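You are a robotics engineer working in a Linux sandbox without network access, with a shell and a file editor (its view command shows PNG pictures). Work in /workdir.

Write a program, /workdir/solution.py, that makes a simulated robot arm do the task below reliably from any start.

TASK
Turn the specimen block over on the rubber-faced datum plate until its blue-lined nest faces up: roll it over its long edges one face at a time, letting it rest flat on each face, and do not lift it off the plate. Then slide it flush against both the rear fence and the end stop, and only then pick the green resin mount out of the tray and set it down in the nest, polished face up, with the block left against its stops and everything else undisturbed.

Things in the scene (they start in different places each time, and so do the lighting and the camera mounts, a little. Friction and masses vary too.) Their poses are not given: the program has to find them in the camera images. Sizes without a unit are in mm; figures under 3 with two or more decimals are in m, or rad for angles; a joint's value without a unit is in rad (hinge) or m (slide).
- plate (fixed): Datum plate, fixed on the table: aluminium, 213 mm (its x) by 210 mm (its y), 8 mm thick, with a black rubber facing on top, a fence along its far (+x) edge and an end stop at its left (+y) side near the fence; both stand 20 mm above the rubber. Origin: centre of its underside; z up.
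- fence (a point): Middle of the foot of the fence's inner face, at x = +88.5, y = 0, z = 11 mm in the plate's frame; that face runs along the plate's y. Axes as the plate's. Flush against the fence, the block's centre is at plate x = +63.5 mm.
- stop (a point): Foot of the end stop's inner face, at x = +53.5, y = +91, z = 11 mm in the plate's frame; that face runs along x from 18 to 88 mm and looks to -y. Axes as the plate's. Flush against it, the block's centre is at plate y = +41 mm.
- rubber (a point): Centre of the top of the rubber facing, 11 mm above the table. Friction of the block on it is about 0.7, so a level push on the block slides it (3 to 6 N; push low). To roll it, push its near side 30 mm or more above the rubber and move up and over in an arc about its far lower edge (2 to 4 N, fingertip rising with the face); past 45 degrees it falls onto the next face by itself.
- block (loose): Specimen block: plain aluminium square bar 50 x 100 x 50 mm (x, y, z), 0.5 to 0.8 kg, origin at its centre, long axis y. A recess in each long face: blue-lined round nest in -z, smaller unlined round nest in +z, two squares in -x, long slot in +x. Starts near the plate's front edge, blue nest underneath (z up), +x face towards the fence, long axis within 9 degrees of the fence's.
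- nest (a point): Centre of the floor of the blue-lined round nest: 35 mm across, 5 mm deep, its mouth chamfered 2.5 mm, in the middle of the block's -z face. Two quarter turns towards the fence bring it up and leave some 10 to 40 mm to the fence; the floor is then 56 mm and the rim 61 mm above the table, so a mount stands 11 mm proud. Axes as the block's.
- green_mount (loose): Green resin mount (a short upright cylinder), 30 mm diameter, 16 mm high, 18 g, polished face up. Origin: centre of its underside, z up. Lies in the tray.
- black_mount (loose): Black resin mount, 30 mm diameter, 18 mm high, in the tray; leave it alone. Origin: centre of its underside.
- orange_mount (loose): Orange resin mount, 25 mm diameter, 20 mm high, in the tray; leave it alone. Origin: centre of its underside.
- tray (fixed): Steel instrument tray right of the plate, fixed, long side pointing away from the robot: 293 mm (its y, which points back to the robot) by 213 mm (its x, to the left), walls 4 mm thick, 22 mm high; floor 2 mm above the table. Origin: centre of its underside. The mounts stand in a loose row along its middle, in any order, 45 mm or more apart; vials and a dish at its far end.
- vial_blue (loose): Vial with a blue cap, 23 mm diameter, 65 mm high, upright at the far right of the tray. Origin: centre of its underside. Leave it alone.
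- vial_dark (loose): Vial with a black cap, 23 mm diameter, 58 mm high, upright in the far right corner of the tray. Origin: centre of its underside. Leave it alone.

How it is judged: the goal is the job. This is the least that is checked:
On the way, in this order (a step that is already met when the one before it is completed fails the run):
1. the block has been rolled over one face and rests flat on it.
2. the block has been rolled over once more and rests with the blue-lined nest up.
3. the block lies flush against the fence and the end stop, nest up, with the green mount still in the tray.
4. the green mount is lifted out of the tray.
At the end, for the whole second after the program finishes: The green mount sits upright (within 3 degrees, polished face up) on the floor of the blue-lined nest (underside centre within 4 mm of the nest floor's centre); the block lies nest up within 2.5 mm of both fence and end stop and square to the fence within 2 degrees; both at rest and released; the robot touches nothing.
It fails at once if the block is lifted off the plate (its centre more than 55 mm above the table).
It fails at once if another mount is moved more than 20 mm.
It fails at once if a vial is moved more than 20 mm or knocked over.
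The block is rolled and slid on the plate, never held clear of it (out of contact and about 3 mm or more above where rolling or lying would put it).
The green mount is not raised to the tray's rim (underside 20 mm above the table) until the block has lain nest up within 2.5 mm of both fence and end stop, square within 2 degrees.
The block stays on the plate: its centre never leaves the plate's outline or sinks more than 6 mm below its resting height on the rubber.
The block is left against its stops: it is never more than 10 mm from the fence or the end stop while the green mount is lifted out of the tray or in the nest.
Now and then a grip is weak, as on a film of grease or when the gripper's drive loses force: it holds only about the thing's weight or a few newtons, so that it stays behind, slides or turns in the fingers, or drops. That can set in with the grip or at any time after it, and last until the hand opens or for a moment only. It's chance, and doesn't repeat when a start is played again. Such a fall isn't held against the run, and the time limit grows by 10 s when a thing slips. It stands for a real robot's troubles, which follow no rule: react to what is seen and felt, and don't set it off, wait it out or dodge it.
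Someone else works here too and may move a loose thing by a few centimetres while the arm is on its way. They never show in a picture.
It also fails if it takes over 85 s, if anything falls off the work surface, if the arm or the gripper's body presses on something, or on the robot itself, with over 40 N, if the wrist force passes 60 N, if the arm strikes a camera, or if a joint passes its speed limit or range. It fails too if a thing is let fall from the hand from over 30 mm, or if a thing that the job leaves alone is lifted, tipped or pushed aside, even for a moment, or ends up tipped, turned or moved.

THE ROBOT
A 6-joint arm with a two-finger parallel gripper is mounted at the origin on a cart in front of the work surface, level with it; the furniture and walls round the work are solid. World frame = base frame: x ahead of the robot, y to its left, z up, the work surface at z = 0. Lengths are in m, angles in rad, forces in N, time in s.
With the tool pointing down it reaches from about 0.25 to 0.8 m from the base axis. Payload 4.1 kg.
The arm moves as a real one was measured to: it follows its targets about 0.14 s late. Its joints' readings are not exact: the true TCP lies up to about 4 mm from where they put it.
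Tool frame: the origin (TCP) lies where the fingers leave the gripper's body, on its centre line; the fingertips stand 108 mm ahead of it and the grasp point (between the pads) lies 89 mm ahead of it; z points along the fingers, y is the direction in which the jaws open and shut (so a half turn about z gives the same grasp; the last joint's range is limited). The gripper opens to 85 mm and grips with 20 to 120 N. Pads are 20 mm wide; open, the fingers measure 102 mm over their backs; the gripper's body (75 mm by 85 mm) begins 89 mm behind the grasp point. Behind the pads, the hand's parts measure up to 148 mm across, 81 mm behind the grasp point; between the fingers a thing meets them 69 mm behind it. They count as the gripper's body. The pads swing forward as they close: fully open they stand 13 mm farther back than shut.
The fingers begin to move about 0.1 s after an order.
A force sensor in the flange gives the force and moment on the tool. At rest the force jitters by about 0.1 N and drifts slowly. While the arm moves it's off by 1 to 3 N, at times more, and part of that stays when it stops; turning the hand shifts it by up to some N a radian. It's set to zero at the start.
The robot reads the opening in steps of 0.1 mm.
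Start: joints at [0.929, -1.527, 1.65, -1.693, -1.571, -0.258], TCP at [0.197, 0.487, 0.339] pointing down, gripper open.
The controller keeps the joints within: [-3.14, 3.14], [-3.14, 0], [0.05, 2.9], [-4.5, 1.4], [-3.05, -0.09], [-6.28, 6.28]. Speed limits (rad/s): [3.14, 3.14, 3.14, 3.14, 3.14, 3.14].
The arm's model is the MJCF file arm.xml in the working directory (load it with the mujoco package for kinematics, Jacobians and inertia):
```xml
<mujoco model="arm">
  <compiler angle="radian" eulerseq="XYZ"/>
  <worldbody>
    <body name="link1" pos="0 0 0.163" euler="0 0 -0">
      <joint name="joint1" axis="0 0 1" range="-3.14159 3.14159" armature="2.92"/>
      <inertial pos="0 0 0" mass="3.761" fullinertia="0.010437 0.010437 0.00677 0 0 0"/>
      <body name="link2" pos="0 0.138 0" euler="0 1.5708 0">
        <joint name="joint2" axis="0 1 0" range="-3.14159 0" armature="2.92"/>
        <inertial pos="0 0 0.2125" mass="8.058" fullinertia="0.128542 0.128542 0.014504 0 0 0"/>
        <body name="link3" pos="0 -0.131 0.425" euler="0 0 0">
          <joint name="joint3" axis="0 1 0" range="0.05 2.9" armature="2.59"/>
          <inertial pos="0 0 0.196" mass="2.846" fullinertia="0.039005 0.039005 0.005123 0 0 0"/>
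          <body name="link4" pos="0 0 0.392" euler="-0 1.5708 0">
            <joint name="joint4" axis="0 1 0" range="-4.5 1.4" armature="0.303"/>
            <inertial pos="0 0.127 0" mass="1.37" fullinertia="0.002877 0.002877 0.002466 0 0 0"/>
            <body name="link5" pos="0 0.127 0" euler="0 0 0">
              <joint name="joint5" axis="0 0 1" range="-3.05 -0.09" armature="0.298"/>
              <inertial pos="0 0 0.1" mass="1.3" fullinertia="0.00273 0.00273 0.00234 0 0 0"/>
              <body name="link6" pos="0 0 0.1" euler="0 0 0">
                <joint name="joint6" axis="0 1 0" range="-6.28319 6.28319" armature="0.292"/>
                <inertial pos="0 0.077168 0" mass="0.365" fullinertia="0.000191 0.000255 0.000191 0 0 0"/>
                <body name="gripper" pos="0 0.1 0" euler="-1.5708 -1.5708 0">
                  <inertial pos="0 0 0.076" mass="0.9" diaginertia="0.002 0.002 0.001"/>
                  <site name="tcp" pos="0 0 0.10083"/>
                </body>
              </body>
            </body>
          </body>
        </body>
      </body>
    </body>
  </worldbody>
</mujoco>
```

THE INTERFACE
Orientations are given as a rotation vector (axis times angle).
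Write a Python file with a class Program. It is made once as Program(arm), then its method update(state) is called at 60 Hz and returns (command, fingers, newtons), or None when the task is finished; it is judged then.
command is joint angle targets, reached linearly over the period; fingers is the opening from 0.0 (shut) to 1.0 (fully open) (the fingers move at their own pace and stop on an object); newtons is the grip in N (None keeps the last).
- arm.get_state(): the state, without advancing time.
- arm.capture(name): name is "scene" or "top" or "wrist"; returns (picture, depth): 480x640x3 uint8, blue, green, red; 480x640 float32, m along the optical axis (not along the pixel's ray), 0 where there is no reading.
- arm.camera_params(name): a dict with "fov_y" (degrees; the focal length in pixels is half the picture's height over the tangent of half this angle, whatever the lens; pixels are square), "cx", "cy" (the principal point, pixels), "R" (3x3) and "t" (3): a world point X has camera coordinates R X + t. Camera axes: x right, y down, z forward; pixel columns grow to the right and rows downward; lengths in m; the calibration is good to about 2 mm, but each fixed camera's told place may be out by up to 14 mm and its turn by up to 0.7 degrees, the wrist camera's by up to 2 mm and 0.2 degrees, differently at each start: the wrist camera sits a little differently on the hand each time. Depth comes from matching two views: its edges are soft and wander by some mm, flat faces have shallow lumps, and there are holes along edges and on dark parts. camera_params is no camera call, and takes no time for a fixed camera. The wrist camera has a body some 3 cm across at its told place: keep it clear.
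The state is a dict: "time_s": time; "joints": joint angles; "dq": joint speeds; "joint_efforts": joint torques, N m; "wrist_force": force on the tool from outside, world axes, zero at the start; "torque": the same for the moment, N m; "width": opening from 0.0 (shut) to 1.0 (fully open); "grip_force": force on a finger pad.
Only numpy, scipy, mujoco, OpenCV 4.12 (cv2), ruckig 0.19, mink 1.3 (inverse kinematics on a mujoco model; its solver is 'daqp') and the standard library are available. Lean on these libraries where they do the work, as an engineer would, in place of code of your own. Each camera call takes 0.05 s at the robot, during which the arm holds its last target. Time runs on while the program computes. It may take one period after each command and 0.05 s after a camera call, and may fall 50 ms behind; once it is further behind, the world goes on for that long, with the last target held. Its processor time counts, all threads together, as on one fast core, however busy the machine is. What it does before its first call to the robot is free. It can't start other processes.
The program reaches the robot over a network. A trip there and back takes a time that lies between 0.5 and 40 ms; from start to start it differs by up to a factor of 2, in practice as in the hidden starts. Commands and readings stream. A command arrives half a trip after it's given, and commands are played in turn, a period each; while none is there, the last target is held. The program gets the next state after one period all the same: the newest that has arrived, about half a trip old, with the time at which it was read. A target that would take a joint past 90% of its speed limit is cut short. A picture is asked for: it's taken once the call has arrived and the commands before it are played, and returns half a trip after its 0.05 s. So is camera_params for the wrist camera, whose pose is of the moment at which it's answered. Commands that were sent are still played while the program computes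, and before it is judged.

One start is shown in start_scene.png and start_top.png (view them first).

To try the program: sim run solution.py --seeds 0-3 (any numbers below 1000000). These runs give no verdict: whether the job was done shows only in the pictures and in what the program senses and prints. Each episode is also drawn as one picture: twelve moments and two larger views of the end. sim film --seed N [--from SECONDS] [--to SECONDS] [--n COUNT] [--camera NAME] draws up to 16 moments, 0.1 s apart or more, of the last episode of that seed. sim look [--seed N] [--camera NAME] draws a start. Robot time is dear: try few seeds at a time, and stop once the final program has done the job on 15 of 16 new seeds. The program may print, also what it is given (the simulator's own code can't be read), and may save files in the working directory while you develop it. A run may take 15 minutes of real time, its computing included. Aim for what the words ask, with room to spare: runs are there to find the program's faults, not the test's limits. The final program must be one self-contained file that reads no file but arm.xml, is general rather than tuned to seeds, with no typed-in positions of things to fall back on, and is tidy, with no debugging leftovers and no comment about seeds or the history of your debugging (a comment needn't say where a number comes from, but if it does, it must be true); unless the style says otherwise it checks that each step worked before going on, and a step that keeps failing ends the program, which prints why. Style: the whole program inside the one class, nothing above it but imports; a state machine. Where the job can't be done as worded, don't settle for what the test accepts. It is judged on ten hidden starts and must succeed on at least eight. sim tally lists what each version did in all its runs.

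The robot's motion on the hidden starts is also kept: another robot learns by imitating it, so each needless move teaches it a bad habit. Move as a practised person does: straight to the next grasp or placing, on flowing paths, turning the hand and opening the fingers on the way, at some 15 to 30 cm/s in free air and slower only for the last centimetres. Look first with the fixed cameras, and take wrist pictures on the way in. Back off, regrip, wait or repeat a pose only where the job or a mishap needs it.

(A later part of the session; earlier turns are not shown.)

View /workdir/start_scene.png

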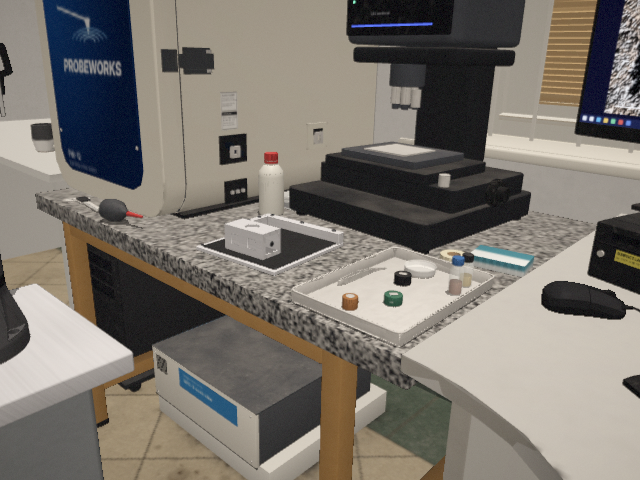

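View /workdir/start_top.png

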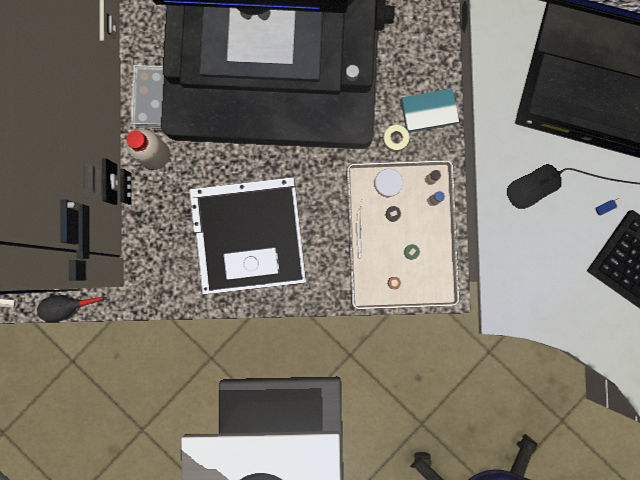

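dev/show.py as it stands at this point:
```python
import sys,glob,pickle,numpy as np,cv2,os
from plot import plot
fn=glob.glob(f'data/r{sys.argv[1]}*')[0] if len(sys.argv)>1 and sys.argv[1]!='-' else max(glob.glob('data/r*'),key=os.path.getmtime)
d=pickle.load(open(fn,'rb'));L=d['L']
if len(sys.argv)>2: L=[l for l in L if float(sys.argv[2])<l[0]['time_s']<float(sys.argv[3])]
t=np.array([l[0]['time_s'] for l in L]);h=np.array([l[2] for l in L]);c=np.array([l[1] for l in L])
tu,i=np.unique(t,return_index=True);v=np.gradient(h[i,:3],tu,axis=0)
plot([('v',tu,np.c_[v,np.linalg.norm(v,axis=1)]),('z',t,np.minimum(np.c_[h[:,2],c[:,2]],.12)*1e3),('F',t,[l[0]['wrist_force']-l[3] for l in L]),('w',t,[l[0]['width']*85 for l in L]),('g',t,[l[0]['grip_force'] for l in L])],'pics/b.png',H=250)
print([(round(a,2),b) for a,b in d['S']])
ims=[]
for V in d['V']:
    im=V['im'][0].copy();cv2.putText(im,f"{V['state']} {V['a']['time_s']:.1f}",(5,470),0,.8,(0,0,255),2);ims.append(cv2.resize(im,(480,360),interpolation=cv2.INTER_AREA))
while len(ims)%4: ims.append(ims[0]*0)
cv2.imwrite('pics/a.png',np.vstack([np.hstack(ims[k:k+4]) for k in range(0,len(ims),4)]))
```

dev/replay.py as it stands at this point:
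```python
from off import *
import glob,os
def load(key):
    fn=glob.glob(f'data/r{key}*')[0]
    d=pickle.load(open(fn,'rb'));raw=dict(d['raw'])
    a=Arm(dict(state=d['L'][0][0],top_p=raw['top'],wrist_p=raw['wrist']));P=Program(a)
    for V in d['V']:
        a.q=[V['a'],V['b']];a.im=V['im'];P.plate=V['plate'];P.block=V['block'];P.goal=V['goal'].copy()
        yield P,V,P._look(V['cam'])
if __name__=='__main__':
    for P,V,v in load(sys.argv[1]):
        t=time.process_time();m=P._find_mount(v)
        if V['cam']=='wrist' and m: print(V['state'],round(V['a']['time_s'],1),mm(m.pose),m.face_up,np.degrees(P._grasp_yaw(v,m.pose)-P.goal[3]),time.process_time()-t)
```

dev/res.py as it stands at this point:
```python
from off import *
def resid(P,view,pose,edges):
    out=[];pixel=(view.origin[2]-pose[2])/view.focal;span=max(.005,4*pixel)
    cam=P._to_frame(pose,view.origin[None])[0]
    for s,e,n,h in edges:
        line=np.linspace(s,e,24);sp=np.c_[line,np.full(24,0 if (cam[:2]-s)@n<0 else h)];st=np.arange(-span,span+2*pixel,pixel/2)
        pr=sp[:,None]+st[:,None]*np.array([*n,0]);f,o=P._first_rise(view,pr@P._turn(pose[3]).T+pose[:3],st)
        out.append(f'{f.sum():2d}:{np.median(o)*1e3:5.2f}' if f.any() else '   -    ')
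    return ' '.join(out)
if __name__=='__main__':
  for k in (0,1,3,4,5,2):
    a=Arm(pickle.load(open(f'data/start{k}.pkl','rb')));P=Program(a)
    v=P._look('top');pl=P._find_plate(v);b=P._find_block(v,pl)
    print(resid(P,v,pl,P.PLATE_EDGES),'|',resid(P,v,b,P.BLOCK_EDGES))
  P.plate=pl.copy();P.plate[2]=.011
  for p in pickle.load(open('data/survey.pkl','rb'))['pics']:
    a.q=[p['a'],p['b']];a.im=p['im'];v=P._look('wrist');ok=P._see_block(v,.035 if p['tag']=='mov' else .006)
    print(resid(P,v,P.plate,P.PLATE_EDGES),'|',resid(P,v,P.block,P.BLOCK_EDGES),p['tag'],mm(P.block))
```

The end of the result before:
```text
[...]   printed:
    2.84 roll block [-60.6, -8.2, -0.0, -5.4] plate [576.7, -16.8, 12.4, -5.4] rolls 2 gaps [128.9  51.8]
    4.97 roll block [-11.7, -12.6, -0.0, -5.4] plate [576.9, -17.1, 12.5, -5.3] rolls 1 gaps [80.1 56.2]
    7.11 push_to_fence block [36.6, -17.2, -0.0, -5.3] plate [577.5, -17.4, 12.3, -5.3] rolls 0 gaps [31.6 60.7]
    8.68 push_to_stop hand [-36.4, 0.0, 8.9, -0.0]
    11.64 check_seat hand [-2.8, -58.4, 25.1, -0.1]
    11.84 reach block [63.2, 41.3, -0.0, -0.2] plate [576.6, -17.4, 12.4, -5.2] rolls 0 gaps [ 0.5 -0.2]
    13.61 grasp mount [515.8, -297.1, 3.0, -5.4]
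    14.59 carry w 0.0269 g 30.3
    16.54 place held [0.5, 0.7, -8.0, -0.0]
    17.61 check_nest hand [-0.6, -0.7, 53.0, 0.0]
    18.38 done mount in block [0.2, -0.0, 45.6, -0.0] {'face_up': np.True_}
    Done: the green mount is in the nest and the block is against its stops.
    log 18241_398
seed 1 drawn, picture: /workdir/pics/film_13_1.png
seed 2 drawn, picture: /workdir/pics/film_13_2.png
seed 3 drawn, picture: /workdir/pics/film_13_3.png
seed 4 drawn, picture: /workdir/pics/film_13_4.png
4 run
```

```bash
cd /workdir; python dev/show.py 18264 6 20; cp pics/a.png pics/c.png; python dev/show.py 18245
cat > dev/rr.py <<'E'
from replay import *
from res import resid
for key in sys.argv[1:]:
  print(key)
  for P,V,v in load(key):
    if V['cam']!='wrist' or V['state'] not in('approach','inspect','check_seat','check_nest'):continue
    ok=P._see_block(v,.035 if V['state']=='approach' else .006)
    print(f"{V['state'][:9]:9s} {V['a']['time_s']:5.1f}",int(ok),resid(P,v,P.plate,P.PLATE_EDGES),'|',resid(P,v,P.block,P.BLOCK_EDGES),mm(P.plate),mm(P._relative(P.plate,P.block)))
E
python dev/rr.py 18245 18264 18242 18241
```

View /workdir/pics/a.png

View /workdir/pics/c.png

View /workdir/pics/b.png

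```text
[(0.0, 'survey'), (0.01, 'approach'), (2.48, 'inspect'), (2.81, 'roll'), (4.93, 'inspect'), (4.93, 'roll'), (7.06, 'inspect'), (7.9, 'approach'), (8.32, 'inspect'), (8.63, 'push_to_fence'), (10.28, 'push_to_stop'), (13.14, 'check_seat'), (13.34, 'reach'), (15.03, 'grasp'), (16.02, 'carry'), (17.88, 'place'), (18.9, 'check_nest'), (19.67, 'done')]
[(0.0, 'survey'), (0.01, 'approach'), (2.35, 'inspect'), (4.45, 'survey'), (4.45, 'approach'), (5.16, 'inspect'), (6.32, 'approach'), (6.75, 'inspect'), (7.07, 'roll'), (9.2, 'inspect'), (9.2, 'roll'), (11.33, 'inspect'), (11.33, 'push_to_fence'), (13.16, 'push_to_stop'), (15.86, 'check_seat'), (16.06, 'push_to_stop'), (16.91, 'check_seat'), (17.11, 'push_to_stop'), (17.95, 'check_seat'), (18.15, 'push_to_stop'), (18.98, 'check_seat'), (19.18, 'push_to_stop')]
18245
approach    2.4 0  5:-0.03  6: 0.10 23: 0.01    -        -     |    -        -        -        -     [561.37  22.52  13.73   6.19] [-74.5    9.64  -2.73  -1.46]
inspect     2.7 0  5: 0.00 10: 0.01 24:-0.02  5: 0.09    -     |    -        -        -        -     [562.02  22.31  13.66   6.38] [-75.1   10.16  -2.66  -1.64]
inspect     3.5 0  5:-0.03 14: 0.03 24:-0.02 20: 0.02    -     |    -        -        -        -     [562.05  22.34  13.8    6.38] [-75.13  10.14  -2.8   -1.65]
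approach    5.2 0  8:-0.03  7:-0.06 24:-0.01    -        -     |    -      2:-1.14    -      6:-0.27 [561.62  22.26  13.71   6.43] [-67.53  -6.54   0.1   -2.71]
inspect     5.5 0  4: 0.02 11:-0.06 24:-0.04 10:-0.00    -     |    -      4:-0.64    -     24:-0.38 [561.37  22.19  14.38   6.46] [-67.27  -6.47  -0.58  -2.74]
inspect     6.3 1  5: 0.02 16:-0.07 24:-0.07 24: 0.04    -     |    -      5:-0.01    -     24: 0.00 [562.12  22.27  13.75   6.41] [-65.86  -6.33  -0.    -1.57]
approach    6.8 1  4: 0.01 14:-0.00 24:-0.05 23: 0.03    -     |    -      5:-0.02    -     24: 0.01 [562.09  22.27  13.65   6.41] [-65.88  -6.34  -0.    -1.58]
inspect     7.1 1  4: 0.02 15:-0.08 24:-0.06 15: 0.02    -     |    -      5:-0.01    -     24:-0.00 [562.1   22.2   13.61   6.4 ] [-65.9   -6.32  -0.    -1.56]
inspect     9.2 1 13:-0.09 17:-0.08 24:-0.05 24: 0.02 15:-0.09 | 18:-0.03  6:-0.30    -     24:-0.01 [562.23  22.03  13.76   6.41] [-17.16  -7.64  -0.    -1.65]
inspect    11.3 1 17:-0.04  8:-0.19 15:-0.10 24: 0.02  5: 0.05 | 24:-0.02  3:-0.27    -     24:-0.01 [562.55  22.04  13.61   6.41] [31.52 -9.01 -0.   -1.68]
check_sea  16.1 1    -      8:-0.04  5:-0.07    -        -     | 11:-0.03    -      4: 5.62    -     [562.59  21.7   13.78   6.64] [62.99 34.16 -0.   -0.32]
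check_sea  17.1 1    -      8:-0.05  6:-0.08    -        -     | 11:-0.03    -      3: 5.57    -     [562.57  21.84  13.69   6.57] [62.92 34.2  -0.   -0.31]
check_sea  18.1 1    -      8:-0.10  5:-0.11    -        -     | 10: 0.01    -      4: 5.63    -     [562.58  21.7   13.84   6.63] [63.02 34.21 -0.   -0.29]
check_sea  19.2 1    -      8:-0.09  5:-0.06    -        -     | 10:-0.00    -      3: 5.59    -     [562.59  21.67  13.77   6.62] [62.96 34.12 -0.   -0.38]
18264
approach    2.5 1 24:-0.01 15: 0.14 24: 0.04    -        -     | 24:-0.27 24:-0.15 24:-0.43 24:-0.43 [555.08 -36.21  12.05  -5.81] [-60.4    5.76  -0.    -7.03]
inspect     2.8 1 13:-0.09 19: 0.27 24:-0.02 17: 0.12    -     |  8:-0.36 24:-0.11 24:-0.43 24:-0.38 [554.47 -35.61  12.09  -5.53] [-60.6    5.84  -0.    -7.1 ]
inspect     4.9 1 16: 0.11 24: 0.50 21: 0.06 24: 0.02 15: 0.31 | 24:-0.34 24:-0.22 24:-0.47 24:-0.43 [554.36 -35.2   12.06  -5.43] [-12.05  -0.5   -0.    -7.39]
inspect     7.1 0 16: 2.34 21: 0.58 10: 0.11 24: 0.02 24: 0.31 | 24:-1.29 24: 0.73 24:-0.50 24:-0.48 [556.43 -35.4   11.71  -5.31] [35.44 -7.01  0.36 -7.51]
inspect     7.9 1 20: 2.20 22: 0.64 11:-0.00 24: 0.08 24: 0.07 | 24:-0.46 24:-0.12 24:-0.64 24:-0.63 [556.26 -35.43  11.57  -5.38] [34.77 -6.91 -0.   -7.44]
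approach    8.3 1 19: 1.63 22: 0.19 11: 0.02 24: 0.06 24: 0.25 | 24:-0.33 24:-0.14 24:-0.63 24:-0.33 [556.01 -35.59  11.46  -5.42] [34.91 -6.52 -0.   -7.31]
inspect     8.6 1 17: 2.27 22: 0.27 11:-0.05 24: 0.08 24:-0.04 | 24:-0.32 24:-0.27 24:-0.45 24:-0.45 [556.59 -35.52  11.63  -5.47] [34.2  -6.68 -0.   -7.36]
check_sea  13.3 1    -     10: 0.05  5: 0.12    -     11: 0.02 | 10:-0.04    -     11:-0.21  2:-2.04 [554.41 -35.83  12.11  -5.82] [62.38 42.15 -0.   -0.24]
check_nes  19.7 1 15: 0.03 17: 0.02    -        -     10: 0.09 | 16:-0.00  1:-2.99 24:-0.01    -     [553.96 -35.84  11.62  -5.73] [62.62 41.6  -0.    0.04]
18242
approach    2.6 1 15: 0.00 13: 0.63 24: 0.02    -        -     | 11:-0.04 24: 0.01 24:-0.49 24:-0.48 [549.77 -39.76  12.84   1.23] [-68.97  -6.57  -0.    -5.51]
inspect     3.0 1  7:-0.19 18: 0.71 24:-0.00 11: 0.21    -     | 13:-1.04 24:-0.01 21:-0.83 24:-0.05 [549.84 -39.67  12.91   1.34] [-69.27  -6.1   -0.    -5.66]
inspect     5.1 1 15: 0.57 24: 0.66 24: 0.02 24: 0.09 19: 0.22 | 24:-0.39 24:-0.14 24:-0.45 24:-0.48 [550.5  -39.81  13.03   1.4 ] [-21.16 -11.26  -0.    -5.76]
inspect     7.2 1 17: 0.52 19: 0.81 15:-0.01 24: 0.09 24: 0.26 | 24:-0.39 24:-0.20 24:-0.55 24:-0.57 [550.31 -39.83  12.92   1.44] [ 27.67 -16.21  -0.    -6.08]
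check_sea  12.2 1    -     10: 0.06  5: 0.27    -     10: 0.06 | 11:-0.01    -     11:-0.00  3:-3.86 [550.41 -40.33  13.27   0.96] [62.39 41.47 -0.    0.21]
check_nes  18.9 1 15: 0.05 16: 0.03    -        -     10: 0.21 | 16: 0.01  2:-3.18 23: 0.01  4:-0.93 [550.13 -40.47  12.53   1.33] [63.03 41.16 -0.   -0.11]
18241
approach    2.5 1 24:-0.00 13:-0.54 23:-0.03    -        -     | 24: 5.09 24: 0.00 24:-0.05 24:-0.04 [576.29 -16.48  12.43  -5.62] [-60.12  -8.25  -0.    -5.24]
inspect     2.8 1 15:-0.01 18:-0.47 24:-0.17 12: 0.06    -     |  8:-0.14 24:-0.08 24: 0.01 24: 0.01 [576.74 -16.76  12.38  -5.43] [-60.59  -8.19  -0.    -5.4 ]
inspect     5.0 1 14:-0.17 24:-0.51 23:-0.12 23: 0.01 22:-0.13 | 24:-0.06 24:-0.05 24:-0.02 24:-0.02 [576.87 -17.15  12.45  -5.34] [-11.75 -12.61  -0.    -5.39]
inspect     7.1 1 16: 0.24 18:-0.32 13:-0.16 21: 0.07 24: 1.22 | 24:-0.09 24:-0.07 24:-0.10 24:-0.11 [577.46 -17.35  12.25  -5.35] [ 36.67 -17.18  -0.    -5.27]
check_sea  11.8 1    -     10:-0.15  5:-0.27    -     11:-0.02 |  8:-0.00    -     10: 0.03  1:-3.18 [576.63 -17.45  12.4   -5.24] [63.18 41.28 -0.   -0.22]
check_nes  18.4 1    -     16:-0.00    -        -     10:-0.03 | 16: 0.02  1:-2.29 22:-0.01    -     [576.94 -16.49  12.17  -5.74] [62.68 40.89 -0.    0.29]
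```

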